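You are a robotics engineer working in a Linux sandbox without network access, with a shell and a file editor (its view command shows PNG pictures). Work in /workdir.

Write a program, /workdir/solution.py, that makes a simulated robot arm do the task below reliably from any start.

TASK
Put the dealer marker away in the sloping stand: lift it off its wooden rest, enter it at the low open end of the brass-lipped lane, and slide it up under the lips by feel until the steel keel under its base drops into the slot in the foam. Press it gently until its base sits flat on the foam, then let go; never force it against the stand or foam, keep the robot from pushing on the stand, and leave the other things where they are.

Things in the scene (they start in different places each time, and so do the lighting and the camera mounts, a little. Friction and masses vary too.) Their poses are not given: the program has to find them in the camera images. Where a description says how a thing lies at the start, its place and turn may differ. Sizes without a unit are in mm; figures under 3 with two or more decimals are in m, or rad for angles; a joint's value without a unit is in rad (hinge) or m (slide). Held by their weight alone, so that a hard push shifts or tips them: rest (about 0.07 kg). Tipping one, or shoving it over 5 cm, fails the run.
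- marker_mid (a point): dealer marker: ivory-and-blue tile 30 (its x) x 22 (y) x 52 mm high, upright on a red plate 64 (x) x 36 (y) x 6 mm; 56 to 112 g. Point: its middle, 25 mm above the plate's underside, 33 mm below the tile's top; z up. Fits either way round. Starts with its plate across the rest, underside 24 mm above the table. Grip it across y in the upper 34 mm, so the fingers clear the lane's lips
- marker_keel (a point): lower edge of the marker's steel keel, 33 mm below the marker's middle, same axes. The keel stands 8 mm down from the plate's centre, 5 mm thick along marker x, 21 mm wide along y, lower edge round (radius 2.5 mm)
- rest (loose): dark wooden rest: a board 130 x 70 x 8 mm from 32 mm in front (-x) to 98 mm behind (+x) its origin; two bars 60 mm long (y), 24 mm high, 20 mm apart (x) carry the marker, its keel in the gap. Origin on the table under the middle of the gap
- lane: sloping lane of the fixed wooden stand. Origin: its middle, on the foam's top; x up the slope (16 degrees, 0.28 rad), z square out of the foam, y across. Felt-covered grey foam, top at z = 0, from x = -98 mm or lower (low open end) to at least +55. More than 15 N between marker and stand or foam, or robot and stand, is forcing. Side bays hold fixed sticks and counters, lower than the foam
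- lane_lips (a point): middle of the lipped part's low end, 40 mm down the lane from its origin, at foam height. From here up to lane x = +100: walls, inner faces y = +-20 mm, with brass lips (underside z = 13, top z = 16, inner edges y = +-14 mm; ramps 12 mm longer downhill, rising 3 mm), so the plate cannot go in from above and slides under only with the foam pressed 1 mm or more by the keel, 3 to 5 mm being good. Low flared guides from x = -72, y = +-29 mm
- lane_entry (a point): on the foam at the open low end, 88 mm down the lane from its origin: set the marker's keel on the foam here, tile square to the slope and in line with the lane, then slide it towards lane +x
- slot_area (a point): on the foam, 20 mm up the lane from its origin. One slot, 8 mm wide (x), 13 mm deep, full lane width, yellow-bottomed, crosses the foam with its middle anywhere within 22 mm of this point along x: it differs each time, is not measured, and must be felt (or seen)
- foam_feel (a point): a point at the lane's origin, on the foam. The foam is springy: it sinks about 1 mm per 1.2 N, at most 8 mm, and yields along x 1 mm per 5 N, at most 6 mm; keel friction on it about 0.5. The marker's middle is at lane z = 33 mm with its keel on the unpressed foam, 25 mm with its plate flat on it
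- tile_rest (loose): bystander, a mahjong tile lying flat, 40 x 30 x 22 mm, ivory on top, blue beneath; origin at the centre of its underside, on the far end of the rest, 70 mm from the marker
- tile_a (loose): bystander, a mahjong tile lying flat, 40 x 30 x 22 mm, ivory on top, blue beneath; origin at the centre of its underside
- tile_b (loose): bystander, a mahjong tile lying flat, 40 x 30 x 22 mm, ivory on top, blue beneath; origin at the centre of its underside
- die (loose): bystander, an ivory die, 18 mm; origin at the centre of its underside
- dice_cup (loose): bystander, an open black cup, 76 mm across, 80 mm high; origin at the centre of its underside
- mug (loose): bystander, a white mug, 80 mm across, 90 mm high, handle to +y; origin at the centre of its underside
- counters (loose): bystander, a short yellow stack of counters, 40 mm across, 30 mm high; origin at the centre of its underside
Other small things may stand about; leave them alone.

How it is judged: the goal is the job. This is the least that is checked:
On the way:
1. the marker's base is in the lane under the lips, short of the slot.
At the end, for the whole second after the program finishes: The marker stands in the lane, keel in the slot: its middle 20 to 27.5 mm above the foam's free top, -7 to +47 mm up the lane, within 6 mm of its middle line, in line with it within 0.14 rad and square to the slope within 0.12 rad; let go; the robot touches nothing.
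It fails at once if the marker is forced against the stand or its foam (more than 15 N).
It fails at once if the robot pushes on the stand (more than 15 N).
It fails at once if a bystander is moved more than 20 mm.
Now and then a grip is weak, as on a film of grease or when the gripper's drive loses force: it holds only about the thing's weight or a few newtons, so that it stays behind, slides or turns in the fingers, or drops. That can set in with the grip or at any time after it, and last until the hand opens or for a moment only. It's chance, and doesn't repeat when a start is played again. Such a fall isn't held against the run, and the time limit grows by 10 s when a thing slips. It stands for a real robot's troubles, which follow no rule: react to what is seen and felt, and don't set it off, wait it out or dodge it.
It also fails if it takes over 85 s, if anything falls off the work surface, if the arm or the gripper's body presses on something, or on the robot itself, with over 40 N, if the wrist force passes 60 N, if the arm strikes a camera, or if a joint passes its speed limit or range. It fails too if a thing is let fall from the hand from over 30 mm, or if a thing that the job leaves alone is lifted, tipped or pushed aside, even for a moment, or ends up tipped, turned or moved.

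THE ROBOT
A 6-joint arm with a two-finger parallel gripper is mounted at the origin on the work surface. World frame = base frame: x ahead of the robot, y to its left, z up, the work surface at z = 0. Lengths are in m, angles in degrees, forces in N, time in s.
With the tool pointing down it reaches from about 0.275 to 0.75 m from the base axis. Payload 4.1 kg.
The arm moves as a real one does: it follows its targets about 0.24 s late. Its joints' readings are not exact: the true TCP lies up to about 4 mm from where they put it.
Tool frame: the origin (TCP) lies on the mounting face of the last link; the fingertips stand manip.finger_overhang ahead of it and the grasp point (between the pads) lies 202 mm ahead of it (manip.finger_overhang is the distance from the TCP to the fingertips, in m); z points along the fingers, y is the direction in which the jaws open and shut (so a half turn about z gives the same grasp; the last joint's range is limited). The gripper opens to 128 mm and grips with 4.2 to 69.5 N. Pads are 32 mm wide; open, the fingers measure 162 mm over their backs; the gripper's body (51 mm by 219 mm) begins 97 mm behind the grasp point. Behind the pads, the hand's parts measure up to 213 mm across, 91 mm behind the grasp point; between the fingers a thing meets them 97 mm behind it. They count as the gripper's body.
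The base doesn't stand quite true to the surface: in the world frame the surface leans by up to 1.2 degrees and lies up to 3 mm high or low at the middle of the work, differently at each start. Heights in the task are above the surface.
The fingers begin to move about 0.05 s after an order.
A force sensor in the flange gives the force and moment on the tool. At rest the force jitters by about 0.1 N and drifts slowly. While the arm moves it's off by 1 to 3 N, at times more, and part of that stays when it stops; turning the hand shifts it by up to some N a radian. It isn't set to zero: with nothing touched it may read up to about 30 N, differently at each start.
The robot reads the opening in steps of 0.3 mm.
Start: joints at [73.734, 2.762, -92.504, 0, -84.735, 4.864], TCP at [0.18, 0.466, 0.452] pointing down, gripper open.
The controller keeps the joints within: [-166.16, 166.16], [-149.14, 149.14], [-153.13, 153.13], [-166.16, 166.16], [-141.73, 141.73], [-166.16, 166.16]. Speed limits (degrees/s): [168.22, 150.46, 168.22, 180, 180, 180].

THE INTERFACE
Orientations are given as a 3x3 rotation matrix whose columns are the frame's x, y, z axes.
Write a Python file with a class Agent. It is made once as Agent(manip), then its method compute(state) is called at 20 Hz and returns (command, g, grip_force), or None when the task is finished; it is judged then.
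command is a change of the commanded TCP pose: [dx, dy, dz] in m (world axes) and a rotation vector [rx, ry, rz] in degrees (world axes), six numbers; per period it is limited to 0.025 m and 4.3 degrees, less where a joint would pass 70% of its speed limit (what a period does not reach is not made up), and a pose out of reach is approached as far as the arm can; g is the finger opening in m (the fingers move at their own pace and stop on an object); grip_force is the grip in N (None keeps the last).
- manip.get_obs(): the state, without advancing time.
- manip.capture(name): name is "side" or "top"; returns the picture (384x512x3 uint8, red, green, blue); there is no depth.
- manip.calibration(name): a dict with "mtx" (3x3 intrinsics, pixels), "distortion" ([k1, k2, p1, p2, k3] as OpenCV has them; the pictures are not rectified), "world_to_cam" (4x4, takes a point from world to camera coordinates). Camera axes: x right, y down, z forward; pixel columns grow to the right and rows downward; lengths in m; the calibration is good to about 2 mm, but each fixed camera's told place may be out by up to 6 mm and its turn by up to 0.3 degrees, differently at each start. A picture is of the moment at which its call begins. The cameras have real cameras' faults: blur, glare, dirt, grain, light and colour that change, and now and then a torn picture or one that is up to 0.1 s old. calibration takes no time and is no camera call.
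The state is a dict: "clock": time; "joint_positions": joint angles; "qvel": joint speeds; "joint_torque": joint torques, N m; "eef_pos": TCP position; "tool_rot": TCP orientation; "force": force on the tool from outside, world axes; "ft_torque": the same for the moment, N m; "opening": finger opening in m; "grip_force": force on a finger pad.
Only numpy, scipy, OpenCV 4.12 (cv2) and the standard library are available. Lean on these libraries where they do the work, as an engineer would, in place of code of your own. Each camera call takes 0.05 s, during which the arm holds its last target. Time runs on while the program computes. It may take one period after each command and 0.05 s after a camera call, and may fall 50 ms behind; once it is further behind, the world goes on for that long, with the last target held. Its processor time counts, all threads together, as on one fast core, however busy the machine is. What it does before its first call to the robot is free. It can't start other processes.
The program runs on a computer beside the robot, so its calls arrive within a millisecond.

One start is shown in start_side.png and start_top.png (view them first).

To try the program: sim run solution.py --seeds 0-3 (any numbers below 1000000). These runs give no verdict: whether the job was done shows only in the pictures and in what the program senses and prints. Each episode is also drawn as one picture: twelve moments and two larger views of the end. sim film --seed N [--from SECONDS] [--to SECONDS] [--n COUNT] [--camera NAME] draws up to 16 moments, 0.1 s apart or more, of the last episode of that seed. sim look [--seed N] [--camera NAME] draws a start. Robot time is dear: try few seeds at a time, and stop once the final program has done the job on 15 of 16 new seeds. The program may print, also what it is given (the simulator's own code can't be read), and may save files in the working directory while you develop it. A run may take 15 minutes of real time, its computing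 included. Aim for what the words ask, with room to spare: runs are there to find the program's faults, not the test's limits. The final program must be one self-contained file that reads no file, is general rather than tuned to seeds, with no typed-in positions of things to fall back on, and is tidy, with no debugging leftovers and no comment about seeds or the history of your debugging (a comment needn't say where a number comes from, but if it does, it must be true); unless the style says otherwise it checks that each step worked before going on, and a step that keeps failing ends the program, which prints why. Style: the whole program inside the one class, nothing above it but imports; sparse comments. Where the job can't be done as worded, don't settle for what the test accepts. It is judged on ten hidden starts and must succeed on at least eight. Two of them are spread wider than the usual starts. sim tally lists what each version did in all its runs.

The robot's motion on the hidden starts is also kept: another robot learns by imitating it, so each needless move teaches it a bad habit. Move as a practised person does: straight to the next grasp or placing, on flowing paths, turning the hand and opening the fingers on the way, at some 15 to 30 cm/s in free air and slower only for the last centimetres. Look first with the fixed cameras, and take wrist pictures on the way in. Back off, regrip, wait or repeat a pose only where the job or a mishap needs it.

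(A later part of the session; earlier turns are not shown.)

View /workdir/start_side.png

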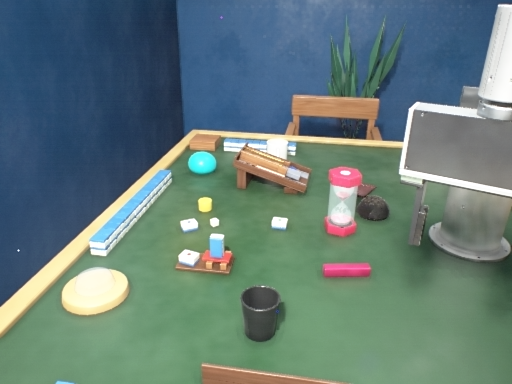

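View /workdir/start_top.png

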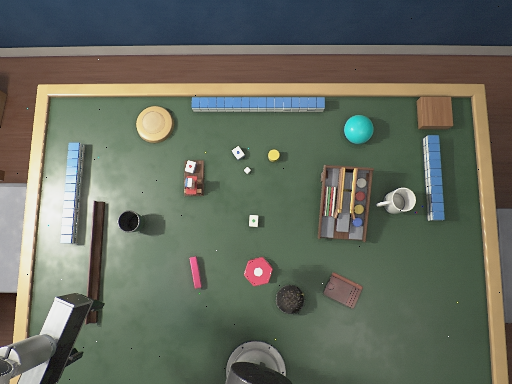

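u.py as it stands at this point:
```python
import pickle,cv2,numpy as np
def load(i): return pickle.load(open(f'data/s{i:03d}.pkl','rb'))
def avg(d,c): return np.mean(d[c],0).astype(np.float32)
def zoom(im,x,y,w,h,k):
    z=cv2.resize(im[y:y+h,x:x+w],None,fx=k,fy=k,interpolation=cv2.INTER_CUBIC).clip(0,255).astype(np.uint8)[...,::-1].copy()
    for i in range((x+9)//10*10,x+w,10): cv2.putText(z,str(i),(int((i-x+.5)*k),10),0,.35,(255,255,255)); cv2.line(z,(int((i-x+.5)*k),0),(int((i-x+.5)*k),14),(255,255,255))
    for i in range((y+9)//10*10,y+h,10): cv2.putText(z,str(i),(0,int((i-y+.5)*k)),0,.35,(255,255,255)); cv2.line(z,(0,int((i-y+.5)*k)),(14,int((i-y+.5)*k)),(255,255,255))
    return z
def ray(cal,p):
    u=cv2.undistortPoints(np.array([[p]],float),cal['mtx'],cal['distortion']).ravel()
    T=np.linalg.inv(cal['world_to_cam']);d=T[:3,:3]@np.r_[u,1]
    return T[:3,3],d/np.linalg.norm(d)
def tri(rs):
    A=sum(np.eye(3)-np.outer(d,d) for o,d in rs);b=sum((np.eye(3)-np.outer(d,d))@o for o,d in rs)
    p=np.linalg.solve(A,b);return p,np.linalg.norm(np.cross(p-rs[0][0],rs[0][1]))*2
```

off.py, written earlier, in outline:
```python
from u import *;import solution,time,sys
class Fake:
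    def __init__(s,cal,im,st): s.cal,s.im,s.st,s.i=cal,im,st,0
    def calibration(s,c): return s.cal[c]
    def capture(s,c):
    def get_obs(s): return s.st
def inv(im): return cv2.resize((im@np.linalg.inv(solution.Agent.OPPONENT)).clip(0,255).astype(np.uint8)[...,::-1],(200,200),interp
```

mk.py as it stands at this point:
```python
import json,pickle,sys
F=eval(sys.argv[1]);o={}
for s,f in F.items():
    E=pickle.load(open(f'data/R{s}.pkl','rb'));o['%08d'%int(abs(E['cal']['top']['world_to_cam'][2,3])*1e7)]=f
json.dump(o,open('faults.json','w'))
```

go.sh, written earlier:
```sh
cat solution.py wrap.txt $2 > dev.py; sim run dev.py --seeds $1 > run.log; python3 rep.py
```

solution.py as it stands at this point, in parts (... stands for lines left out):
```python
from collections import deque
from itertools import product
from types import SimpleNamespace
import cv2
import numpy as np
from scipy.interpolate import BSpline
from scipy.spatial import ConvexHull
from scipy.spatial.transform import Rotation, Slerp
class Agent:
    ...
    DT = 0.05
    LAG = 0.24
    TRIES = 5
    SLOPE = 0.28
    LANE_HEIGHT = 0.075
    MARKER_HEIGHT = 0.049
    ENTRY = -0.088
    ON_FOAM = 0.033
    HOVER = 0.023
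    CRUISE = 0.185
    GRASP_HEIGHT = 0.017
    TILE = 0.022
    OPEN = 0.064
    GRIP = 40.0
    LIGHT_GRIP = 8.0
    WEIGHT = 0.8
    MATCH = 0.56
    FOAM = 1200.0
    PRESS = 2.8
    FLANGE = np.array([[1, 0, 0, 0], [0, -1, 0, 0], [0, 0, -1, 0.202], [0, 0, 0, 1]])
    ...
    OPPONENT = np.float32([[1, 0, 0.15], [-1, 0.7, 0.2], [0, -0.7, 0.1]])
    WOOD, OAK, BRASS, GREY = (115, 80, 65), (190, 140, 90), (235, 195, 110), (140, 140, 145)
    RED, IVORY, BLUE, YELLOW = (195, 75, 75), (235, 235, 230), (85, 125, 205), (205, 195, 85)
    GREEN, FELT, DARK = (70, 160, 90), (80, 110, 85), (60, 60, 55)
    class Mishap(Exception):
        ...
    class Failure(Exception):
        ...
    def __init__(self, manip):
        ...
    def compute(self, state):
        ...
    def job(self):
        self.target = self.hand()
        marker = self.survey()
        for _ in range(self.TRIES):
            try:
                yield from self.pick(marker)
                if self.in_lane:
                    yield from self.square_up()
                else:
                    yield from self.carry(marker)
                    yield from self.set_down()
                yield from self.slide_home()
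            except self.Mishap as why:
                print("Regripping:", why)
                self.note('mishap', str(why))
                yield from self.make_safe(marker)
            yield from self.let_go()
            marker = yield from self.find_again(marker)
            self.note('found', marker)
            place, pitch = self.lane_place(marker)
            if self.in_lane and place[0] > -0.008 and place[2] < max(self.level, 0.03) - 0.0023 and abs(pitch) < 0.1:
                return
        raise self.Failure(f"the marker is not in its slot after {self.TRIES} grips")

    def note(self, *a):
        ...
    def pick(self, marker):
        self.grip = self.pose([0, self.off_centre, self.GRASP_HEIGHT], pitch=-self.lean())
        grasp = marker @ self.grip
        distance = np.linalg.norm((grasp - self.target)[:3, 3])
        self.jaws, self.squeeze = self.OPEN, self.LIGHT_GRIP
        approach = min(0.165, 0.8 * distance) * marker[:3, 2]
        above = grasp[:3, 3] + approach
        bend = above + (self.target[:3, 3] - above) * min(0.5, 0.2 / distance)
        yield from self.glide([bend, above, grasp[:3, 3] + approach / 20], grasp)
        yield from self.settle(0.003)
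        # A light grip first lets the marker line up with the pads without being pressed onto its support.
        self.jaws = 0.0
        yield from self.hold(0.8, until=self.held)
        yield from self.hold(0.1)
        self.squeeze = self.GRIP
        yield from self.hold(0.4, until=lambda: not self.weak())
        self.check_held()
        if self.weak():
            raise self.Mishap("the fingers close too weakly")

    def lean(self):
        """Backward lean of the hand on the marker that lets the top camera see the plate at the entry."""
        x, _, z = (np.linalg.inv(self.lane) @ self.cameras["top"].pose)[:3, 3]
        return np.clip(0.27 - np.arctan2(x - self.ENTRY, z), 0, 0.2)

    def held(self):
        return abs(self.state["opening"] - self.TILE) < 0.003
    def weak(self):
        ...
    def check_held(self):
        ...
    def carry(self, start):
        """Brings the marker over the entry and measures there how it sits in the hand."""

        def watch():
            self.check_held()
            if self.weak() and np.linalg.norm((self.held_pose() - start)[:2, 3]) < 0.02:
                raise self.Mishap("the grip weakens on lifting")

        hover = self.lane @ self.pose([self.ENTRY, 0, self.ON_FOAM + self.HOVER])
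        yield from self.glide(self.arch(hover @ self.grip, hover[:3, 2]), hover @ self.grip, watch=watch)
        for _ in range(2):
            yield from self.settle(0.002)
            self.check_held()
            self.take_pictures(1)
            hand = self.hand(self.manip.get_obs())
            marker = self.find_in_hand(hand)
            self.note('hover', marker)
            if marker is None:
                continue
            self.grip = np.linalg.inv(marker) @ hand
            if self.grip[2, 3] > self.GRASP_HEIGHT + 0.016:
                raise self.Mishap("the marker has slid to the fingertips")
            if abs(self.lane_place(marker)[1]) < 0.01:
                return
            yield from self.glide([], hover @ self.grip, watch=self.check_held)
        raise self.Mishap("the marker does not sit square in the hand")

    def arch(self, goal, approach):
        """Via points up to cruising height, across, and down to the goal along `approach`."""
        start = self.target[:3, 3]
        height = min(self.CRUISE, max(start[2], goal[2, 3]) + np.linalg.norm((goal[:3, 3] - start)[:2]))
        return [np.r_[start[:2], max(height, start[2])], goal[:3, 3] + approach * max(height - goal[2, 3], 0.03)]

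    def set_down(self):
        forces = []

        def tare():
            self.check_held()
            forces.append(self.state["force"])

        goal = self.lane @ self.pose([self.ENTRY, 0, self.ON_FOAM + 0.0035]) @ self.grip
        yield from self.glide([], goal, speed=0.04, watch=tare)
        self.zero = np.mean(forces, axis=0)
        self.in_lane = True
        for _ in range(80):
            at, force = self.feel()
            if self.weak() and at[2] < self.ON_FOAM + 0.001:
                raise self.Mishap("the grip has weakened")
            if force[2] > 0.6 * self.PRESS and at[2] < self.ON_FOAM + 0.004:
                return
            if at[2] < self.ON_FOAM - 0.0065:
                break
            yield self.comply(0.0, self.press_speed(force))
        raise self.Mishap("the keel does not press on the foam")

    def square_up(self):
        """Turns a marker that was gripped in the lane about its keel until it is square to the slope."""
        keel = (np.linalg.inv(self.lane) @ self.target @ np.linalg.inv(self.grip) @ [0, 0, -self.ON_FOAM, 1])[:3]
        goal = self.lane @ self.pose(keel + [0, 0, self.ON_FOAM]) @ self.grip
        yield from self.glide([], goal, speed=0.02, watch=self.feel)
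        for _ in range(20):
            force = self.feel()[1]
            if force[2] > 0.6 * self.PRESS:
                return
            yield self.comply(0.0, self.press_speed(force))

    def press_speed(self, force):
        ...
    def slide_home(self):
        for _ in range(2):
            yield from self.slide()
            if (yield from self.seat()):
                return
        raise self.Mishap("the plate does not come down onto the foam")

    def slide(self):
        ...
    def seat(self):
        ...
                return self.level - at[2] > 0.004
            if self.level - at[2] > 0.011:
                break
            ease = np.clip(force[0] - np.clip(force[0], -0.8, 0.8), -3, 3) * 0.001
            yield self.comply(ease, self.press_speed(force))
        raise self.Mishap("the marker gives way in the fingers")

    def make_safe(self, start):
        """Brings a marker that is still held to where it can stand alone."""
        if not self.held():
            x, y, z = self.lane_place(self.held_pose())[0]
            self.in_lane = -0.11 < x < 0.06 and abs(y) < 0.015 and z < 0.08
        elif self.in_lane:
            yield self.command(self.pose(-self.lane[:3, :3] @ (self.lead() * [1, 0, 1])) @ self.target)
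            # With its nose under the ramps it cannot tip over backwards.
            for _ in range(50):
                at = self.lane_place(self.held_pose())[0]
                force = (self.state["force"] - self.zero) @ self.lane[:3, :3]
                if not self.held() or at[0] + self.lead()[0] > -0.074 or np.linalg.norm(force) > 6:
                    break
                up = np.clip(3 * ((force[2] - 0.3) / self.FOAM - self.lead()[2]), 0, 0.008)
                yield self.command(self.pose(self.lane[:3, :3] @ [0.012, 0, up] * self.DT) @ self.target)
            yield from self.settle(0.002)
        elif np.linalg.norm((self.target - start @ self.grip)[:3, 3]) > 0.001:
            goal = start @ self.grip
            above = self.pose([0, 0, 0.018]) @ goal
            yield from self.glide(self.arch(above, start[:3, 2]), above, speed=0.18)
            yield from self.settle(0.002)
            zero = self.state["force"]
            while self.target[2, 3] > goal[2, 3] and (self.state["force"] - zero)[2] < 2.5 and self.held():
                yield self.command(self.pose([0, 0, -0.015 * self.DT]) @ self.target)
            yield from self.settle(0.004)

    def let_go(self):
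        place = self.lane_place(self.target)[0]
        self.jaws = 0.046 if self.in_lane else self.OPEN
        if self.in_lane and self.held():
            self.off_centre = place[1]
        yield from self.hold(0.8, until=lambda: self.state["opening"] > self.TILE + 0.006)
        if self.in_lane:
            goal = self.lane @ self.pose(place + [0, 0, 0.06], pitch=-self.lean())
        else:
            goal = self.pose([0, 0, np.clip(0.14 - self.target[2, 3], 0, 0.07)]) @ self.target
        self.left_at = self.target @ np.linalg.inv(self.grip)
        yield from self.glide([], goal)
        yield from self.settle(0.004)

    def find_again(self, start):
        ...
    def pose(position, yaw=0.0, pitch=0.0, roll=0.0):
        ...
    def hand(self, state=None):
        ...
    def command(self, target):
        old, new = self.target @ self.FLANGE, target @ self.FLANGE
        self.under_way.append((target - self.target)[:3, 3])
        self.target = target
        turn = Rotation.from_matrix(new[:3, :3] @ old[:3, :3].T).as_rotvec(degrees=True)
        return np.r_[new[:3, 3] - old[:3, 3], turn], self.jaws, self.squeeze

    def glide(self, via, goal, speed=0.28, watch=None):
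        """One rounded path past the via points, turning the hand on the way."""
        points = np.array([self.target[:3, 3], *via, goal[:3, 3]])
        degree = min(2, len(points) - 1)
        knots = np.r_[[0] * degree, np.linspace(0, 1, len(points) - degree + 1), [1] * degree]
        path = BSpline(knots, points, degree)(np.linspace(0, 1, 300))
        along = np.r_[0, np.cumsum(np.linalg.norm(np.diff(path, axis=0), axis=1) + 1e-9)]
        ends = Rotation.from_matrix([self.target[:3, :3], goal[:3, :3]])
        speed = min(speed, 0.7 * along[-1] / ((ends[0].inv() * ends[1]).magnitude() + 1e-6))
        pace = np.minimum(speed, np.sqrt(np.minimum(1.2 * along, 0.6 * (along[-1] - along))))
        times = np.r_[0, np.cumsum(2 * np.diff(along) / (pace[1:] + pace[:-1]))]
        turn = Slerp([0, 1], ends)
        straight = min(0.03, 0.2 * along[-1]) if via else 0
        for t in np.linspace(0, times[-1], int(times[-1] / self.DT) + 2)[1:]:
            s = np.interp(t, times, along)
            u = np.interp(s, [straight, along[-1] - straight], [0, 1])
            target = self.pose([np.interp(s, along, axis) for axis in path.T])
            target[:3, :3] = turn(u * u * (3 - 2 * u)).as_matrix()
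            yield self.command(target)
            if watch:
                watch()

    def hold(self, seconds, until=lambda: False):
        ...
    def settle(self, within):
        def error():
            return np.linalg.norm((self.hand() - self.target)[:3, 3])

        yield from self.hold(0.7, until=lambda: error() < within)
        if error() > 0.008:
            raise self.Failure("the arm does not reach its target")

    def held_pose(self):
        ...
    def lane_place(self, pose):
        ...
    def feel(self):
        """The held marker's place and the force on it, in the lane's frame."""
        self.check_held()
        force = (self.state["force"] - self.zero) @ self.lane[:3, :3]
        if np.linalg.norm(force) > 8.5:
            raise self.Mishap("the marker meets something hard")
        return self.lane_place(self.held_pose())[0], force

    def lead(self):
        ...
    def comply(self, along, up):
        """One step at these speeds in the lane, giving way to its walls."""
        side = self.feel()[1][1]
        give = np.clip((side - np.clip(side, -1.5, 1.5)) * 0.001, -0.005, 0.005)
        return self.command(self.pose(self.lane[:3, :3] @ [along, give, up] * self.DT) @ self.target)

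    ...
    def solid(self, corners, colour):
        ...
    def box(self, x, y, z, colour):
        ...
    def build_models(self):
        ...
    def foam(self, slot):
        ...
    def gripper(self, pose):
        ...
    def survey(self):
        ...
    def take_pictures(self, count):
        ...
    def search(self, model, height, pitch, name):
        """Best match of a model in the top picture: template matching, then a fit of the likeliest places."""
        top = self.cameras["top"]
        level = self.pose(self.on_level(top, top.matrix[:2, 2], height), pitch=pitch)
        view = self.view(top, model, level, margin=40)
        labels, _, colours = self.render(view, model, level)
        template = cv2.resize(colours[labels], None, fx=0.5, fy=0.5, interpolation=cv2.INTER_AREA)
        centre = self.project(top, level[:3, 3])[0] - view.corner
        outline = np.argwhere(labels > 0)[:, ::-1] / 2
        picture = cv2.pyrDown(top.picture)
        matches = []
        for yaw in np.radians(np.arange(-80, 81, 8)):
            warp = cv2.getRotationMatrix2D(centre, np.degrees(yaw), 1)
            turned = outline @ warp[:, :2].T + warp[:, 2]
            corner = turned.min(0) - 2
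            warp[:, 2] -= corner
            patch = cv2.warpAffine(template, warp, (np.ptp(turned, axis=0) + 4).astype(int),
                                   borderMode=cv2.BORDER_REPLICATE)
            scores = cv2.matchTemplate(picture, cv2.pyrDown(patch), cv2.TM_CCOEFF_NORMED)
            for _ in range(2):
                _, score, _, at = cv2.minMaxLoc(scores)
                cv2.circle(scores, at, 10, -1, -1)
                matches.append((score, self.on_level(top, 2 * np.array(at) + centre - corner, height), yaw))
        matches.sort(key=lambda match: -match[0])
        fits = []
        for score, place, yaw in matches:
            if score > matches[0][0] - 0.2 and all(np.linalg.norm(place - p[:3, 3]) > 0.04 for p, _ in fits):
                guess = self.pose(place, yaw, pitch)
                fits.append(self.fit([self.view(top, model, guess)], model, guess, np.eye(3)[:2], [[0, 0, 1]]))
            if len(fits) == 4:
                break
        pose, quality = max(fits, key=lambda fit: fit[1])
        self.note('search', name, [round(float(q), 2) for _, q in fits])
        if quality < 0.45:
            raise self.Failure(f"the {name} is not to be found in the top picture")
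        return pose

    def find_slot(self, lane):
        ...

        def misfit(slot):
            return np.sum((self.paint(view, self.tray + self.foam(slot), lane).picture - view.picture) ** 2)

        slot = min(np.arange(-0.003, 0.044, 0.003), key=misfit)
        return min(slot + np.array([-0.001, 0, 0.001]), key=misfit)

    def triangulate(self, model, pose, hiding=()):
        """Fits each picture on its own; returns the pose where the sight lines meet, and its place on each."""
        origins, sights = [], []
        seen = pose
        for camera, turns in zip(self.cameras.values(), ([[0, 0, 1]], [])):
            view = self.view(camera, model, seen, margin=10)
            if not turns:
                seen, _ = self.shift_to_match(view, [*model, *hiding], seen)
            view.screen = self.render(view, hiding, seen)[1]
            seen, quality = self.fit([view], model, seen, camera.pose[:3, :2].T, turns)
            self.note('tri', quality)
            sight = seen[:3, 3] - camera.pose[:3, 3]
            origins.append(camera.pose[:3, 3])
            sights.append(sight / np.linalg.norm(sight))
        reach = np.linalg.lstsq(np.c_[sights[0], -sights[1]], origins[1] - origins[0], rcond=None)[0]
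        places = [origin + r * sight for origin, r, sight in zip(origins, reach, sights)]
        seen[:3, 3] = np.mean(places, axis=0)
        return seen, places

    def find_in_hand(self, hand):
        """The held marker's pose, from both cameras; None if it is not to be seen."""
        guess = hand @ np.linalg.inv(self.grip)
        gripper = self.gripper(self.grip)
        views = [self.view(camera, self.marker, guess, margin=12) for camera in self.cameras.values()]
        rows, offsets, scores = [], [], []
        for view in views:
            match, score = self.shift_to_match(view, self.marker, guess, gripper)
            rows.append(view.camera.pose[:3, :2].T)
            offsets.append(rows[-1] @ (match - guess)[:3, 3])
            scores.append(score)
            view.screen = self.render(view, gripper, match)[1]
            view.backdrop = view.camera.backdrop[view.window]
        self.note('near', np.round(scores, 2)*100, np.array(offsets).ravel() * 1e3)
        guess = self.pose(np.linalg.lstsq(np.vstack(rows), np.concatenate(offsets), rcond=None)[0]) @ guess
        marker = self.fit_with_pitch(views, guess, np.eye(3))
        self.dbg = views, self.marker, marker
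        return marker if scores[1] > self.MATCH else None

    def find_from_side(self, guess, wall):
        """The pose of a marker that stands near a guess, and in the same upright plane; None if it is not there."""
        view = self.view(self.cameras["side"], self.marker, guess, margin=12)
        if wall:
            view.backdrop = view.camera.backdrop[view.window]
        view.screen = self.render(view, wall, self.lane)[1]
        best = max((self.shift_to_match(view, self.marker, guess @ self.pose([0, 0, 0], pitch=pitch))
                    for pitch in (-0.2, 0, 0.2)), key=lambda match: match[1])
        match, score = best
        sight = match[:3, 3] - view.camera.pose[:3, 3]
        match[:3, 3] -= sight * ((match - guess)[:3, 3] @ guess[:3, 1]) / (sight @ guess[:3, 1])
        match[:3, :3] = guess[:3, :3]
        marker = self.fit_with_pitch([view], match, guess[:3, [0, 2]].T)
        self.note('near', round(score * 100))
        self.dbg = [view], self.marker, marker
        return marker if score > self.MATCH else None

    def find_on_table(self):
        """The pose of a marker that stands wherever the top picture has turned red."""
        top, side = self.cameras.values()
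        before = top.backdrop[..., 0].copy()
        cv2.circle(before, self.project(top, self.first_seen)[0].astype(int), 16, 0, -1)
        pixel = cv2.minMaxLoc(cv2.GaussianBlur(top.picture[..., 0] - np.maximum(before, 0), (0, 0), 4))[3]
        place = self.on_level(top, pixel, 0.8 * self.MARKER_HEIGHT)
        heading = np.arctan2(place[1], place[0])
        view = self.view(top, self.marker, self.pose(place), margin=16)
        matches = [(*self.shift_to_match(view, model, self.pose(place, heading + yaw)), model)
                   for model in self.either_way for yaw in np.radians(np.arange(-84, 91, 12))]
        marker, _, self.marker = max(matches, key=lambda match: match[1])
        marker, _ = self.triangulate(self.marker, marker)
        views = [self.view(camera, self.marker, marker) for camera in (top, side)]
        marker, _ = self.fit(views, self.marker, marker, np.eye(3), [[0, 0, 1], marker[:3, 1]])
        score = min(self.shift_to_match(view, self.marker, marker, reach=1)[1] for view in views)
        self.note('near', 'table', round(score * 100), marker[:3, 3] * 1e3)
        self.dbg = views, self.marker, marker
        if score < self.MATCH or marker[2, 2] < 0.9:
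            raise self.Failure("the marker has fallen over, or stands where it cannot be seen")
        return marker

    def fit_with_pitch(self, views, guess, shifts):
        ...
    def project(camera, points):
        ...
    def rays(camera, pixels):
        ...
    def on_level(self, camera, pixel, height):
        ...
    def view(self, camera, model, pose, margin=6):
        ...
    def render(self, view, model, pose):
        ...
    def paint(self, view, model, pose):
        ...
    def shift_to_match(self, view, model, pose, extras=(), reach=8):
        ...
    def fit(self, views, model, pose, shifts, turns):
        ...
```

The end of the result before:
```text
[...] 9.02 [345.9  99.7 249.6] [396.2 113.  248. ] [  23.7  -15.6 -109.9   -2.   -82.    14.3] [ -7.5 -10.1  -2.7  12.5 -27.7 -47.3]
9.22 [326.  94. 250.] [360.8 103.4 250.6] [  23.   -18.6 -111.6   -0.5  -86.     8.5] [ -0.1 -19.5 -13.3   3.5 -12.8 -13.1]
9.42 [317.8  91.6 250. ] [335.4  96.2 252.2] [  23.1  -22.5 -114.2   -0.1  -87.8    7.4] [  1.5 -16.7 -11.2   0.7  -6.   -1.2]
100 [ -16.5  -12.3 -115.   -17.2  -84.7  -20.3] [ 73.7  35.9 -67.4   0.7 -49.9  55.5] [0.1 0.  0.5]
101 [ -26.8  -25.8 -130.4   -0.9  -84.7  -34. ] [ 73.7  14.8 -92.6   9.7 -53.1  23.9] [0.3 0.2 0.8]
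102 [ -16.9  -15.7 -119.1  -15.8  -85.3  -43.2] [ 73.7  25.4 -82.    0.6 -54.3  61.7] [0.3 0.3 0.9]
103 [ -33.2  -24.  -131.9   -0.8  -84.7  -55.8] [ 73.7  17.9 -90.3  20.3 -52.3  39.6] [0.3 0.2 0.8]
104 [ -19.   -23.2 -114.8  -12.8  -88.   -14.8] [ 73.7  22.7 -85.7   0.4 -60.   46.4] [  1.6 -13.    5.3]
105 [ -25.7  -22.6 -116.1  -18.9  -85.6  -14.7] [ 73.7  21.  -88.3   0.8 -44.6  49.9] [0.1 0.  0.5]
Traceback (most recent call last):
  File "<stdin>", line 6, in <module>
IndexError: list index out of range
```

```bash
cd /workdir; python3 - <<'E'
from u import *
o=[]
for i in range(24):
    d=load(i)
    for c in('top','side'):
        f=[cv2.GaussianBlur(np.float32(x).mean(2),(0,0),1.2) for x in d[c]];m=np.median(f,0)
        for k,x in enumerate(f):
            e=x-m*x.mean()/m.mean();o.append((np.sort(np.abs(e).ravel())[-300]/m.mean(),i,c,k,e))
o.sort(key=lambda a:-a[0]);print([(round(float(a[0]),2),)+a[1:4] for a in o[:12]])
cv2.imwrite('z.png',np.vstack([np.hstack([load(a[1])[a[2]][a[3]][...,::-1] for a in o[:3]]),np.hstack([np.dstack([np.uint8((128+4*a[4]).clip(0,255))]*3) for a in o[:3]])]))
E
```

View /workdir/z.png

```text
[(0.46, 11, 'side', 0), (0.46, 20, 'top', 3), (0.42, 11, 'side', 3), (0.38, 20, 'top', 0), (0.37, 5, 'top', 1), (0.36, 10, 'side', 0), (0.36, 10, 'top', 0), (0.35, 16, 'top', 1), (0.33, 22, 'top', 3), (0.33, 10, 'side', 3), (0.31, 19, 'top', 0), (0.27, 22, 'top', 0)]
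```

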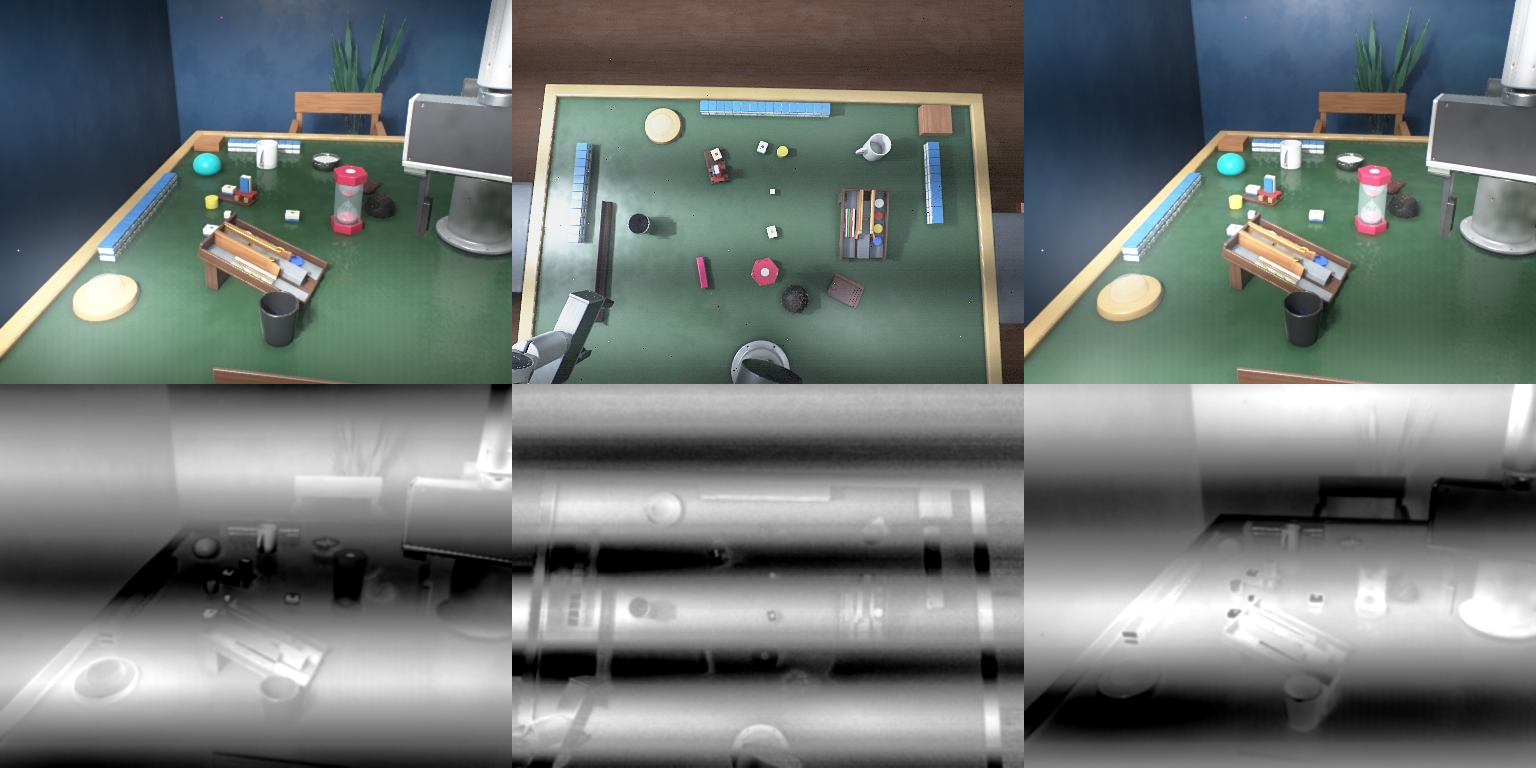

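```bash
cd /workdir; python3 - <<'E'
from u import *
o=[]
for i in range(24):
    d=load(i)
    for c in('top','side'):
        f=[cv2.GaussianBlur(np.float32(x).mean(2),(0,0),1.5)+10 for x in d[c]];f=[x/x.mean(1,keepdims=True) for x in f];m=np.median(f,0)
        for k,x in enumerate(f):
            e=x-m;o.append((np.sort(np.abs(e).ravel())[-100],i,c,k,e))
o.sort(key=lambda a:-a[0]);print([(round(float(a[0]),2),)+a[1:4] for a in o[:12]])
cv2.imwrite('z.png',np.vstack([np.hstack([load(a[1])[a[2]][a[3]][...,::-1] for a in o[:3]]),np.hstack([np.dstack([np.uint8((128+300*a[4]).clip(0,255))]*3) for a in o[:3]])]))
E
python3 - <<'E'
s=open('solution.py').read()
def rep(a,b):
    global s
    assert s.count(a)==1,(s.count(a),a)
    s=s.replace(a,b)
rep("if error() > 0.008:","if error() > within + 0.006:")
a=s.index("    def make_safe(");b=s.index("    def let_go(")
s=s[:a]+'''    def make_safe(self, start):
        """Brings a marker that is still held to where it can stand alone."""
        if not self.held():
            x, y, z = self.lane_place(self.held_pose())[0]
            self.in_lane = -0.11 < x < 0.06 and abs(y) < 0.015 and z < 0.08
        elif self.in_lane:
            yield from self.tuck_in()
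        elif self.held_pose()[2, 3] > start[2, 3] + 0.006:
            yield from self.put_back(start)

    def tuck_in(self):
        """Stops, and eases the plate's nose under the ramps so that the marker cannot tip over backwards."""
        yield self.command(self.pose(-self.lane[:3, :3] @ (self.lead() * [1, 0, 1])) @ self.target)
        for _ in range(50):
            ahead = self.lane_place(self.target @ np.linalg.inv(self.grip))[0][0]
            force = (self.state["force"] - self.zero) @ self.lane[:3, :3]
            if ahead > -0.072 or np.linalg.norm(force) > 6 or not self.held():
                break
            up = np.clip(3 * ((force[2] - 0.3) / self.FOAM - self.lead()[2]), 0, 0.008)
            yield self.command(self.pose(self.lane[:3, :3] @ [0.012, 0, up] * self.DT) @ self.target)
        yield from self.hold(self.LAG, until=lambda: not self.held())

    def put_back(self, start):
        def released():
            return not self.held() or (self.state["force"] - self.zero)[2] > 5

        goal = start @ self.grip
        if np.linalg.norm((self.target - goal)[:2, 3]) > 0.003:
            above = self.pose([0, 0, 0.025]) @ goal
            yield from self.glide(self.arch(above, start[:3, 2]), above, speed=0.2, watch=lambda: not self.held())
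        if not released():
            yield from self.glide([], goal, speed=0.02, watch=released)
        yield from self.hold(self.LAG, until=released)

'''+s[b:]
rep('''        self.jaws = 0.0
''','''        self.jaws = 0.0
        if not self.in_lane:
            self.zero = self.state["force"]
''')
rep('''            if watch:
                watch()
''','''            if watch():
                return
''')
rep("speed=0.28, watch=None","speed=0.28, watch=lambda: False")
rep('''"""One rounded path past the via points, turning the hand on the way."""''','''"""One rounded path past the via points, turning the hand on the way; it ends early if `watch` says so."""''')
rep("speed=0.02, watch=self.feel)","speed=0.02, watch=self.check_force)")
rep('''        self.check_held()
        force = (self.state["force"] - self.zero) @ self.lane[:3, :3]
        if np.linalg.norm(force) > 8.5:
            raise self.Mishap("the marker meets something hard")
        return self.lane_place(self.held_pose())[0], force
''','''        self.check_held()
        self.check_force()
        return self.lane_place(self.held_pose())[0], self.force()

    def force(self):
        return (self.state["force"] - self.zero) @ self.lane[:3, :3]

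    def check_force(self):
        if np.linalg.norm(self.force()) > 8.5:
            raise self.Mishap("the marker meets something hard")
''')
rep('''            force = (self.state["force"] - self.zero) @ self.lane[:3, :3]
            if ahead''','''            force = self.force()
            if ahead''')
rep("side = self.feel()[1][1]","side = self.force()[1]")
a=s.index("    def arch(");b=s.index("    def set_down(")
s=s[:a]+'''    def arch(self, goal, approach):
        """Via points straight up, across at cruising height, and down to the goal along `approach`."""
        start, end = self.target[:3, 3], goal[:3, 3]
        span = np.linalg.norm((end - start)[:2])
        height = max(min(self.CRUISE, end[2] + span), start[2])
        up, down = np.r_[start[:2], height], end + approach * (height - end[2])
        return [start + (up - start) / 20, up, (up + down) / 2, down]

'''+s[b:]
rep("CRUISE = 0.185","CRUISE = 0.175")
rep("if score < self.MATCH or marker[2, 2] < 0.9:","if score < self.MATCH or marker[2, 2] < 0.9 or marker[2, 3] > self.MARKER_HEIGHT + 0.02:")
rep("the marker has fallen over, or stands where it cannot be seen","the marker is not standing upright on the table or its rest")
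open('solution.py','w').write(s)
E
```

View /workdir/z.png

```text
[(0.42, 11, 'side', 3), (0.36, 20, 'top', 0), (0.35, 11, 'side', 0), (0.33, 22, 'top', 3), (0.31, 20, 'top', 3), (0.3, 20, 'top', 1), (0.27, 22, 'top', 0), (0.27, 11, 'top', 3), (0.26, 10, 'top', 0), (0.26, 20, 'top', 2), (0.26, 12, 'side', 3), (0.25, 11, 'side', 1)]
```

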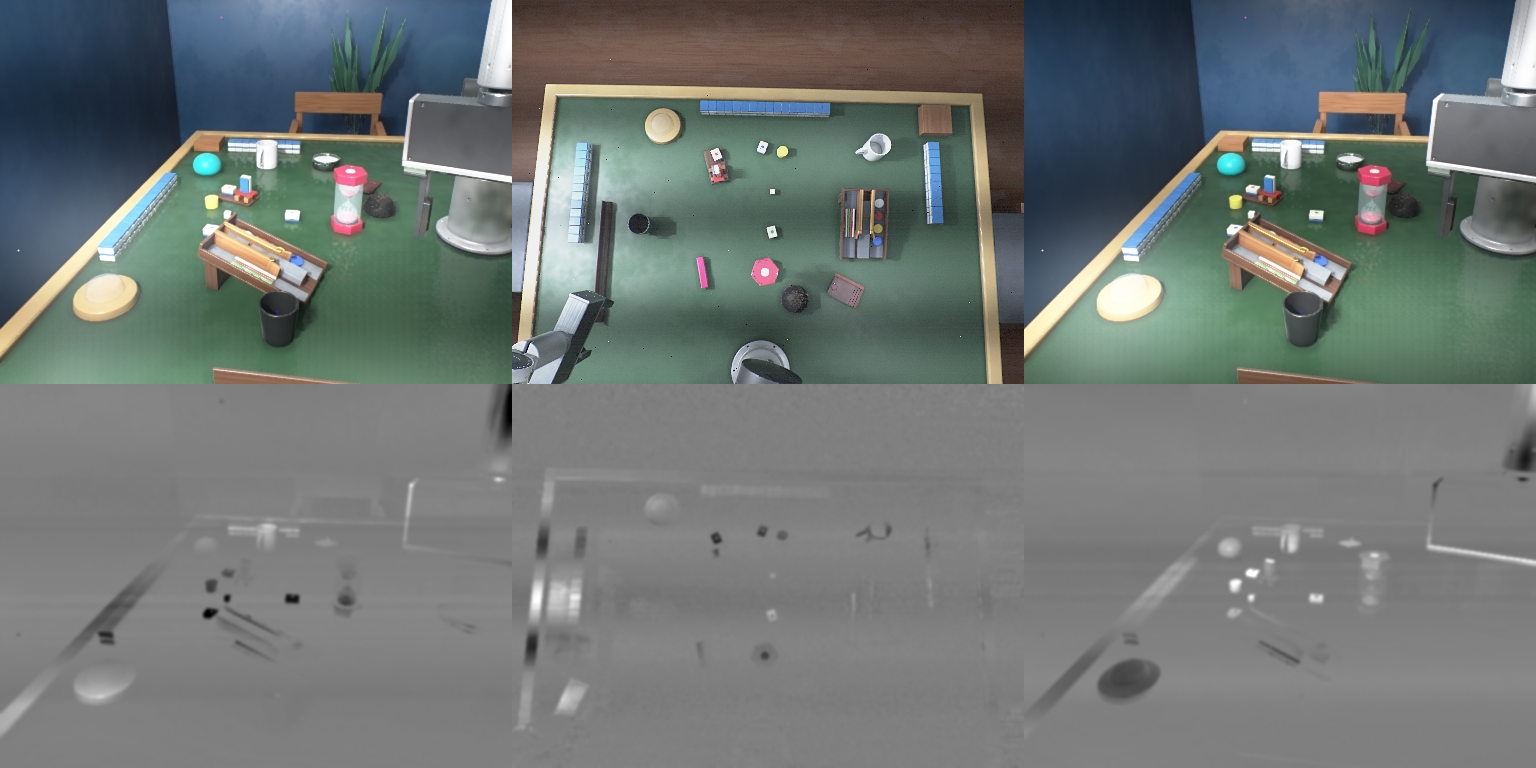

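```bash
cd /workdir; python3 - <<'E'
s=open('solution.py').read()
def rep(a,b):
    global s
    assert s.count(a)==1,(s.count(a),a)
    s=s.replace(a,b)
a=s.index("    def find_in_hand(");b=s.index("    def find_from_side(")
s=s[:a]+'''    def find_in_hand(self, hand):
        """The held marker's pose (None if no camera sees it), and how far its height may be out."""
        guess = hand @ np.linalg.inv(self.grip)
        gripper = self.gripper(self.grip)
        views, axes, offsets = [], [], []
        for camera in self.cameras.values():
            view = self.view(camera, self.marker, guess, margin=12)
            match, score = self.shift_to_match(view, self.marker, guess, gripper)
            self.note('near', round(score * 100))
            if score > self.MATCH:
                view.screen = self.render(view, gripper, match)[1]
                view.backdrop = camera.backdrop[view.window]
                views.append(view)
                axes += list(camera.pose[:3, :2].T)
                offsets += list((match - guess)[:3, 3] @ camera.pose[:3, :2])
        if not views:
            return None, None
        guess = self.pose(np.linalg.lstsq(axes, offsets, rcond=None)[0]) @ guess
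        if len(views) == 1:
            return self.fit(views, self.marker, guess, np.array(axes), [])[0], 0.011
        return self.fit_with_pitch(views, guess, np.eye(3)), 0.0035

'''+s[b:]
rep("marker = self.find_in_hand(hand)","marker, doubt = self.find_in_hand(hand)")
rep('''< 0.01:
                return
''','''< 0.01:
                return doubt
''')
rep('''measures there how it sits in the hand."""''','''measures how it sits in the hand; returns the doubt in its height."""''')
rep('''                    yield from self.carry(marker)
                    yield from self.set_down()''','''                    doubt = yield from self.carry(marker)
                    yield from self.set_down(doubt)''')
a=s.index("    def set_down(");b=s.index("    def square_up(")
s=s[:a]+'''    def set_down(self, doubt):
        forces = []

        def tare():
            self.check_held()
            forces.append(self.state["force"])

        goal = self.lane @ self.pose([self.ENTRY, 0, self.ON_FOAM + doubt]) @ self.grip
        yield from self.glide([], goal, speed=0.05, watch=tare)
        self.zero = np.mean(forces, axis=0)
        self.in_lane = True
        yield from self.press_on_foam(self.ON_FOAM - doubt - 0.003)

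    def press_on_foam(self, lowest):
        loads = [0.0]
        for _ in range(100):
            at, force = self.feel()
            loads.append(force[2])
            if self.weak() and at[2] < self.ON_FOAM + 0.001:
                raise self.Mishap("the grip has weakened")
            if np.mean(loads[-2:]) > 0.55 * self.PRESS:
                return
            if at[2] < lowest:
                break
            yield self.comply(0.0, self.press_speed(force))
        raise self.Mishap("the keel does not press on the foam")

'''+s[b:]
rep('''        for _ in range(20):
            force = self.feel()[1]
            if force[2] > 0.6 * self.PRESS:
                return
            yield self.comply(0.0, self.press_speed(force))
''','''        yield from self.press_on_foam(keel[2] + self.ON_FOAM - 0.011)
''')
a=s.index("    def triangulate(");b=s.index("    def find_in_hand(")
s=s[:a]+'''    def triangulate(self, model, guess, hiding=()):
        """Fits each picture on its own; returns the pose where the sight lines meet, and its place on each."""
        top, side = self.cameras.values()
        view = self.view(top, model, guess)
        view.screen = self.render(view, hiding, guess)[1]
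        pose, _ = self.fit([view], model, guess, top.pose[:3, :2].T, [[0, 0, 1]])
        view = self.view(side, model, pose, margin=10)
        match, score = self.shift_to_match(view, [*model, *hiding], pose)
        self.note('tri', score)
        if score < 0.35:
            return pose, [pose[:3, 3].copy()] * 2
        view.screen = self.render(view, hiding, match)[1]
        match, _ = self.fit([view], model, match, side.pose[:3, :2].T, [])
        from_top, from_side = (pose - top.pose)[:3, 3], (match - side.pose)[:3, 3]
        reach = np.linalg.lstsq(np.c_[from_top, -from_side], (side.pose - top.pose)[:3, 3], rcond=None)[0]
        places = [top.pose[:3, 3] + reach[0] * from_top, side.pose[:3, 3] + reach[1] * from_side]
        pose[:3, 3] = np.mean(places, axis=0)
        return pose, places

'''+s[b:]
open('solution.py','w').write(s)
E
cat > off3.py <<'E'
from off import *
import glob
for f in sorted(glob.glob('data/s0*.pkl'))+sorted(glob.glob('data/R1*.pkl')):
    d=pickle.load(open(f,'rb'));N=[]
    if 'R' in f:
        a=solution.Agent(Fake(d['cal'],None,None))
        def tp(k):
            for c,cam in a.cameras.items(): cam.picture=d['pics'][0][1][c].astype(np.float32)
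        a.take_pictures=tp
    else: a=solution.Agent(Fake({c:d[c+'_cal'] for c in('top','side')},d,d['st']))
    a.note=lambda *x:N.append(x[2]) if x[0] in('search',) else N.append(round(float(x[1]),2)) if x[0]=='tri' else 0
    m=a.survey();print(f[5:9],a.lane[:3,3]*1e3,m[:3,3]*1e3,'%.1f %.1f'%tuple(np.degrees(np.arctan2(q[1,0],q[0,0])) for q in(a.lane,m)),N,a.marker is a.either_way[0],end=' ')
    a.note=lambda *x:x[0]=='near' and print(x[2],end=' ')
    try: q=a.find_on_table();print((q-m)[:3,3]*1e3,np.degrees(solution.Rotation.from_matrix(m[:3,:3].T@q[:3,:3]).as_rotvec()))
    except Exception as e: print(e)
E
OMP_NUM_THREADS=1 python3 off3.py
```

```text
s000 [618.2 101.3  75.5] [573.6 -91.2  45.9] -17.0 5.1 [[0.79], 0.66, [0.8], 0.7] True 81 [0.2 0.8 0.2] [-0.   0.3  3.1]
s001 [ 635.5 -167.8   74.2] [581.2 318.4  50.5] 15.5 -18.5 [[0.87], 0.42, [0.8, 0.25, 0.29, 0.56], 0.79] True 81 [ 0.4  0.8 -0.1] [ 0.   0.2 -0. ]
s002 [557.9 300.1  77.5] [ 551.8 -188.5   45.3] -14.3 -36.9 [[0.77], 0.71, [0.82], 0.86] True 84 [ 0.3 -0.3 -0.7] [-0.  -0.4 -0.9]
s003 [ 521.  -228.7   72.2] [644.8  96.5  50.4] 2.7 -11.2 [[0.83], 0.65, [0.8, 0.29], 0.84] True 87 [-0.5 -0.6 -0.9] [-0.  -1.3 -1. ]
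s004 [577.2 274.5  74.2] [ 513.2 -119.2   49.4] -14.6 5.5 [[0.78], 0.66, [0.73, 0.33], 0.86] True 85 [ 0.1  1.  -0.4] [-0.   0.3  2.2]
s005 [ 626.4 -254.3   70.2] [607.1 239.5  52.8] -7.8 -37.6 [[0.84], 0.52, [0.75, 0.26, 0.23], 0.72] True 77 [ 2.3 -0.5  1.6] [ 0.  -0.4  3. ]
s006 [518.6 269.9  75.7] [ 686.  -110.2   49.6] -4.5 -17.1 [[0.76], 0.63, [0.67, 0.28], 0.84] True 83 [ 0.1 -1.8 -1.1] [ 0.   0.4 -5.9]
s007 [ 563.4 -105.9   72.1] [646.  142.9  52. ] -9.7 9.9 [[0.77], 0.62, [0.8], 0.81] True 82 [ 0.4 -1.3 -1.2] [-0.  -0.3 -2.2]
s008 [569.5 255.4  74.6] [ 586.7 -276.7   51.3] 9.8 -12.9 [[0.77], 0.66, [0.75, 0.35, 0.19], 0.82] True 80 [-0.4 -1.2 -0.2] [-0.  -0.6 -1.7]
s009 [ 618.  -164.5   73.1] [668.  174.4  44.7] 9.5 1.6 [[0.74], 0.65, [0.67, 0.33], 0.81] True 79 [-0.   0.3 -1.2] [ 0.   1.8 -1.8]
s010 [576.9 232.7  76.6] [ 567.4 -246.    46.2] -12.5 17.6 [[0.79], 0.68, [0.82, 0.25], 0.83] True 83 [ 0.4  1.  -0.2] [-0.   0.   1.9]
s011 [546.5 262.4  72.2] [ 648.9 -140.2   50.8] -15.9 -18.5 [[0.67, 0.46, 0.31, 0.2], 0.68, [0.79, 0.31, 0.23], 0.81] True 83 [-0.4 -1.1 -0.6] [-0.  -1.1 -0.8]
s012 [ 572.9 -209.3   77.3] [619.8 261.7  49.5] -11.2 -8.3 [[0.84], 0.56, [0.74, 0.27, 0.18], 0.84] True 77 [ 0.1 -3.  -2.1] [-0.1 -1.9 -4.7]
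s013 [ 605.4 -170.9   73.1] [513.7 255.4  53.2] -8.4 -9.7 [[0.78], 0.62, [0.68, 0.36, 0.24], 0.84] True 81 [ 0.3 -1.7 -1.7] [ 0.   0.4 -2.9]
s014 [ 631.5 -159.8   75.9] [640.4 162.4  49.4] 12.7 10.9 [[0.83], 0.6, [0.79, 0.31, 0.18], 0.78] True 76 [-0.   1.2 -0.8] [0.  0.1 3.5]
s015 [571.3 348.5  78.6] [ 546.1 -349.    43.4] -15.8 -6.4 [[0.82], 0.69, [0.74, 0.24, 0.33], 0.81] True 82 [ 0.9  0.1 -1.7] [ 0.  -1.1  1.4]
s016 [ 586.9 -182.9   78. ] [469.2 308.3  47.6] -5.0 27.0 [[0.78], 0.64, [0.65, 0.31, 0.16], 0.73] True 73 [ 0.7 -1.2 -0.5] [-0.  -0.2 -0.1]
s017 [606.4 248.6  79.3] [ 468.6 -255.5   47.7] -4.9 5.7 [[0.75], 0.63, [0.76, 0.25, 0.4], 0.86] True 85 [ 0.1 -1.9 -1.8] [-0.  -0.8 -3.8]
s018 [ 540.6 -316.3   72.1] [622.3 282.5  50.7] -14.7 -6.6 [[0.84], 0.54, [0.28, 0.7, 0.11], 0.71] True 78 [-0.3 -0.5 -1.3] [ 0.  -0.9  1.3]
s019 [ 619.1 -209.3   73.5] [471.9 260.1  52. ] -15.1 -14.9 [[0.82], 0.62, [0.82, 0.26, 0.17], 0.85] True 84 [ 0.7  1.1 -0.2] [ 0.  -0.8  2.5]
s020 [ 524.3 -356.2   76.1] [683.4 167.8  47.2] 1.0 13.5 [[0.81], 0.68, [0.74, 0.32, 0.29], 0.84] True 79 [-0.1  0.4 -0.4] [ 0.  -0.4  1.4]
s021 [542.1 260.4  74.6] [ 604.4 -215.6   49.8] -14.1 -4.7 [[0.78], 0.61, [0.75, 0.28, 0.14], 0.82] True 80 [ 1.4 -1.3 -1.7] [0.  0.8 1.1]
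s022 [678.  -82.4  73.4] [507.1 234.3  49.5] 5.2 31.8 [[0.86], 0.55, [0.8, 0.34], 0.83] True 79 [-0.4  1.1  0.1] [-0.   0.3  3.1]
s023 [564.8 128.2  73.1] [ 665.4 -152.7   50.6] -13.5 3.9 [[0.81], 0.61, [0.88, 0.35], 0.78] True 83 [ 0.1 -0.6 -1. ] [-0.  -1.  -3.8]
R100 [625.2 129.5  72.2] [ 645.5 -229.8   47. ] -15.7 -1.7 [[0.82], 0.63, [0.81, 0.33, 0.27], 0.85] True 83 [ 0.   1.5 -1. ] [-0.   0.1  3.9]
R101 [ 484.3 -173.1   76.3] [508.  137.6  47. ] 3.1 -4.1 [[0.83], 0.68, [0.74], 0.88] True 84 [-0.5  1.  -0.1] [ 0.1 -2.   5.5]
R102 [526.1 253.7  77.6] [ 561.7 -213.8   49.2] -7.1 25.7 [[0.81], 0.62, [0.73, 0.35, 0.12], 0.83] True 82 [ 0.4 -0.7 -0.7] [-0.  -1.4 -0.1]
R103 [ 482.9 -146.1   73.2] [531.7 138.1  50.1] 12.5 -20.6 [[0.81], 0.65, [0.85], 0.86] True 86 [ 0.1  0.  -0.8] [-0.  -0.3 -0.1]
R104 [618.6 222.2  76. ] [ 550.1 -230.6   48.3] -12.9 -9.8 [[0.8], 0.49, [0.73, 0.25, 0.34], 0.74] True 74 [ 1.8 -2.1 -1. ] [ 0.   0.4 -1.4]
R105 [632.7 264.4  75.7] [ 525.5 -293.2   52.7] -0.1 -18.0 [[0.79], 0.7, [0.89, 0.26, 0.21], 0.86] True 85 [-0.2 -0.3 -0.4] [ 0.   0.3 -2.1]
R106 [ 575.2 -247.    71.9] [661.2 268.3  51.8] -1.5 -33.4 [[0.85], 0.59, [0.27, 0.78, 0.13], 0.8] True 78 [ 0.   0.7 -0.2] [ 0.  -2.3  3. ]
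R107 [630.7 207.4  69.7] [ 560.9 -277.1   52.3] 8.2 11.1 [[0.78], 0.64, [0.76, 0.3, 0.13], 0.82] True 82 [ 1.4 -1.4 -1.1] [-0.  -1.5 -2.6]
R108 [502.2 188.4  74.1] [ 663.  -140.    48.1] -5.1 13.1 [[0.81], 0.65, [0.72, 0.34, 0.22], 0.85] True 85 [ 0.3 -0.  -0.1] [-0.  -1.6  0.3]
R109 [ 646.7 -160.    76.5] [690.9 156.9  44.5] -5.4 -22.5 [[0.8], 0.61, [0.73, 0.36, 0.16], 0.82] True 81 [0.8 2.7 0.9] [ 0.  -1.1  3.3]
R11. [546.5 262.4  71.9] [ 648.8 -140.1   51.1] -15.9 -18.5 [[0.67, 0.46, 0.31, 0.2], 0.68, [0.79, 0.31, 0.23], 0.8] True 84 [-0.3 -1.1 -1. ] [-0.  -1.  -0.9]
R110 [624.1 -96.2  79.4] [603.7 311.2  52.2] 0.0 26.6 [[0.82], 0.62, [0.83, 0.32, 0.24], 0.88] True 78 [ 0.1 -0.2 -0.9] [-0.  -1.6 -2.4]
R111 [493.  253.3  73.1] [ 605.8 -227.    51.7] 5.3 12.9 [[0.78], 0.67, [0.86, 0.26, 0.29], 0.88] True 86 [-0.1 -1.3 -2.1] [-0.  -0.5 -3.3]
```

```bash
cd /workdir; python3 - <<'E'
s=open('solution.py').read()
def rep(a,b):
    global s
    assert s.count(a)==1,(s.count(a),a)
    s=s.replace(a,b)
rep("if score < 0.35:","if score < 0.3:")
rep("            for _ in range(2):\n                _, score","            for _ in range(3):\n                _, score")
rep('''        for score, place, yaw in matches:
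            if score > matches[0][0] - 0.2 and all(''','''        for _, place, yaw in matches:
            if all(''')
rep("if len(fits) == 4:","if len(fits) == 8 or fits[-1][1] > 0.64:")
open('solution.py','w').write(s)
E
python3 mk.py "{106:dict(tag='carry',after=0,len=.6,g=.024,hide=1),107:dict(tag='carry',after=1.5,len=.06,g=.0226,hide=1),108:dict(tag='set_down',after=.9,len=.4,g=.024,hide=1),109:dict(tag='seat',after=0,len=99,hide=1),110:dict(tag='carry',after=.45,len=.3,g=.024,hide=1),111:dict(tag='carry',after=.35,len=99)}"; bash go.sh 106-111 fault.txt
```

```text
seed 106: ran (22.24 s, 0.79 s of it while the program computed)  {'wrist_N': 7.62, 'joint_speed': 0.36} Regripping: the marker is not between the fingers
    slot 16 pick@0.0; carry@4.9; let_go@5.7; pick@6.2; carry@8.2; set_down@11.5 |F|2.0 [-87.9  -0.   32. ]; slide_home@13.5 |F|4.6 [14.8 -0.2 25. ]; let_go@19.7 mingrip 0
     5.67 mishap the marker is not between the fingers; 6.17 near pitch -2.8; 6.17 near 80; 6.17 found [ 61.5 519.5 -36.7] [-32.9  13.6  -8.6]; 11.53 near 85; 11.53 near 77; 11.53 near pitch -1.4; 11.53 hover [-84.8  -1.7  56.6] [ 0.1 -0.1 -0. ]; 20.77 near pitch -4.0; 20.77 near 70; 20.77 found [13.5  0.  25.1] [0. 0. 0.];
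seed 107: ran (11.75 s, 1.2 s of it while the program computed)  {'wrist_N': 11.44, 'joint_speed': 0.29} Regripping: the marker is not between the fingers Stopped: the marker is not standing upright on the table or its rest
    slot 12 pick@0.0; carry@6.2; let_go@7.8; find_again@8.3 mingrip 0
     7.85 mishap the marker is not between the fingers; 8.3 near pitch -4.6; 8.3 near 52; 9.95 near table 50 [595.9  11.6  22.8];
seed 108: ran (14.44 s, 1.14 s of it while the program computed)  {'wrist_N': 8.87, 'joint_speed': 0.54} Regripping: the marker is not between the fingers Stopped: the marker is not standing upright on the table or its rest
    slot 7 pick@0.0; carry@5.6; set_down@8.5 |F|1.2 [-87.8   0.1  35.2]; let_go@10.0; find_again@11.1 mingrip 0
     8.48 near 86; 8.48 near 82; 8.48 near pitch -1.6; 8.48 hover [-89.7  -1.2  55.9] [-0.1 -0.  -0. ]; 9.97 mishap the marker is not between the fingers; 11.12 near pitch -1.7; 11.12 near 32; 12.62 near table 0 [ 27.  799.8  54.2];
seed 109: ran (17.91 s, 0.61 s of it while the program computed)  {'wrist_N': 8.16, 'joint_speed': 0.31}
    slot 4 pick@0.0; carry@4.8; set_down@7.4 |F|2.0 [-87.7  -0.2  30.4]; slide_home@9.6 |F|4.4 [ 2.8 -0.1 23.5]; let_go@15.5 mingrip 4
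     7.36 near 83; 7.36 near 79; 7.36 near pitch -2.4; 7.36 hover [-92.6  -7.8  55.6] [ 0.1 -0.   0. ]; 16.51 near pitch 0.7; 16.51 near 70; 16.51 found [ 4.5  0.  24.1] [-0.  0.  0.];
seed 110: ran (26.1 s, 0.65 s of it while the program computed)  {'wrist_N': 9.2, 'joint_speed': 0.25} Regripping: the marker is not between the fingers Regripping: the grip weakens on lifting
    slot 29 pick@0.0; carry@4.3; let_go@5.2; pick@5.8; carry@8.1; let_go@8.1; pick@9.2; carry@10.8; set_down@13.9 |F|1.8 [-87.5   0.2  29.7]; slide_home@16.6 |F|5.6 [29.4  0.2 24.4]; let_go@23.6 mingrip 0
     5.21 mishap the marker is not between the fingers; 5.76 near pitch -1.4; 5.76 near 88; 5.76 found [-28.  407.1 -20.9] [27.5 14.3  7.3]; 8.11 mishap the grip weakens on lifting; 9.21 near pitch -0.7; 9.21 near 89; 9.21 found [-28.1 407.2 -21.6] [27.5 14.3  7.3]; 13.91 near 85; 13.91 near 82; 13.91 near pitch -1.6; 13.91 hover [-85.1   1.7  61.1] [ 0.  -0.1 -0. ]; 24.64 near pitch -0.3; 24.64 near 76; 24.64 found [28.3  0.  23.9] [-0.  0. -0.];
seed 111: ran (25.8 s, 0.7 s of it while the program computed)  {'wrist_N': 10.61, 'joint_speed': 0.31} Regripping: the grip weakens on lifting
    slot 26 pick@0.0; carry@5.6; make_safe@6.0 |F|4.5 [  59.9 -488.6  -38.1]; let_go@8.7; pick@9.8; carry@11.4; set_down@14.6 |F|1.6 [-87.8  -0.   30.8]; slide_home@16.8 |F|4.7 [24.   0.1 23.1]; let_go@23.3 mingrip 40
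     6.04 mishap the grip weakens on lifting; 9.84 near pitch -0.3; 9.84 near 84; 9.84 found [  60.7 -488.5  -38.5] [ 7.9 15.9  2.2]; 14.59 near 83; 14.59 near 85; 14.59 near pitch 0.1; 14.59 hover [-89.5  -4.2  53.7] [-0.1 -0.1  0.1]; 24.34 near pitch 0.2; 24.34 near 79; 24.34 found [24.3  0.  25.1] [-0.  0. -0.];
```

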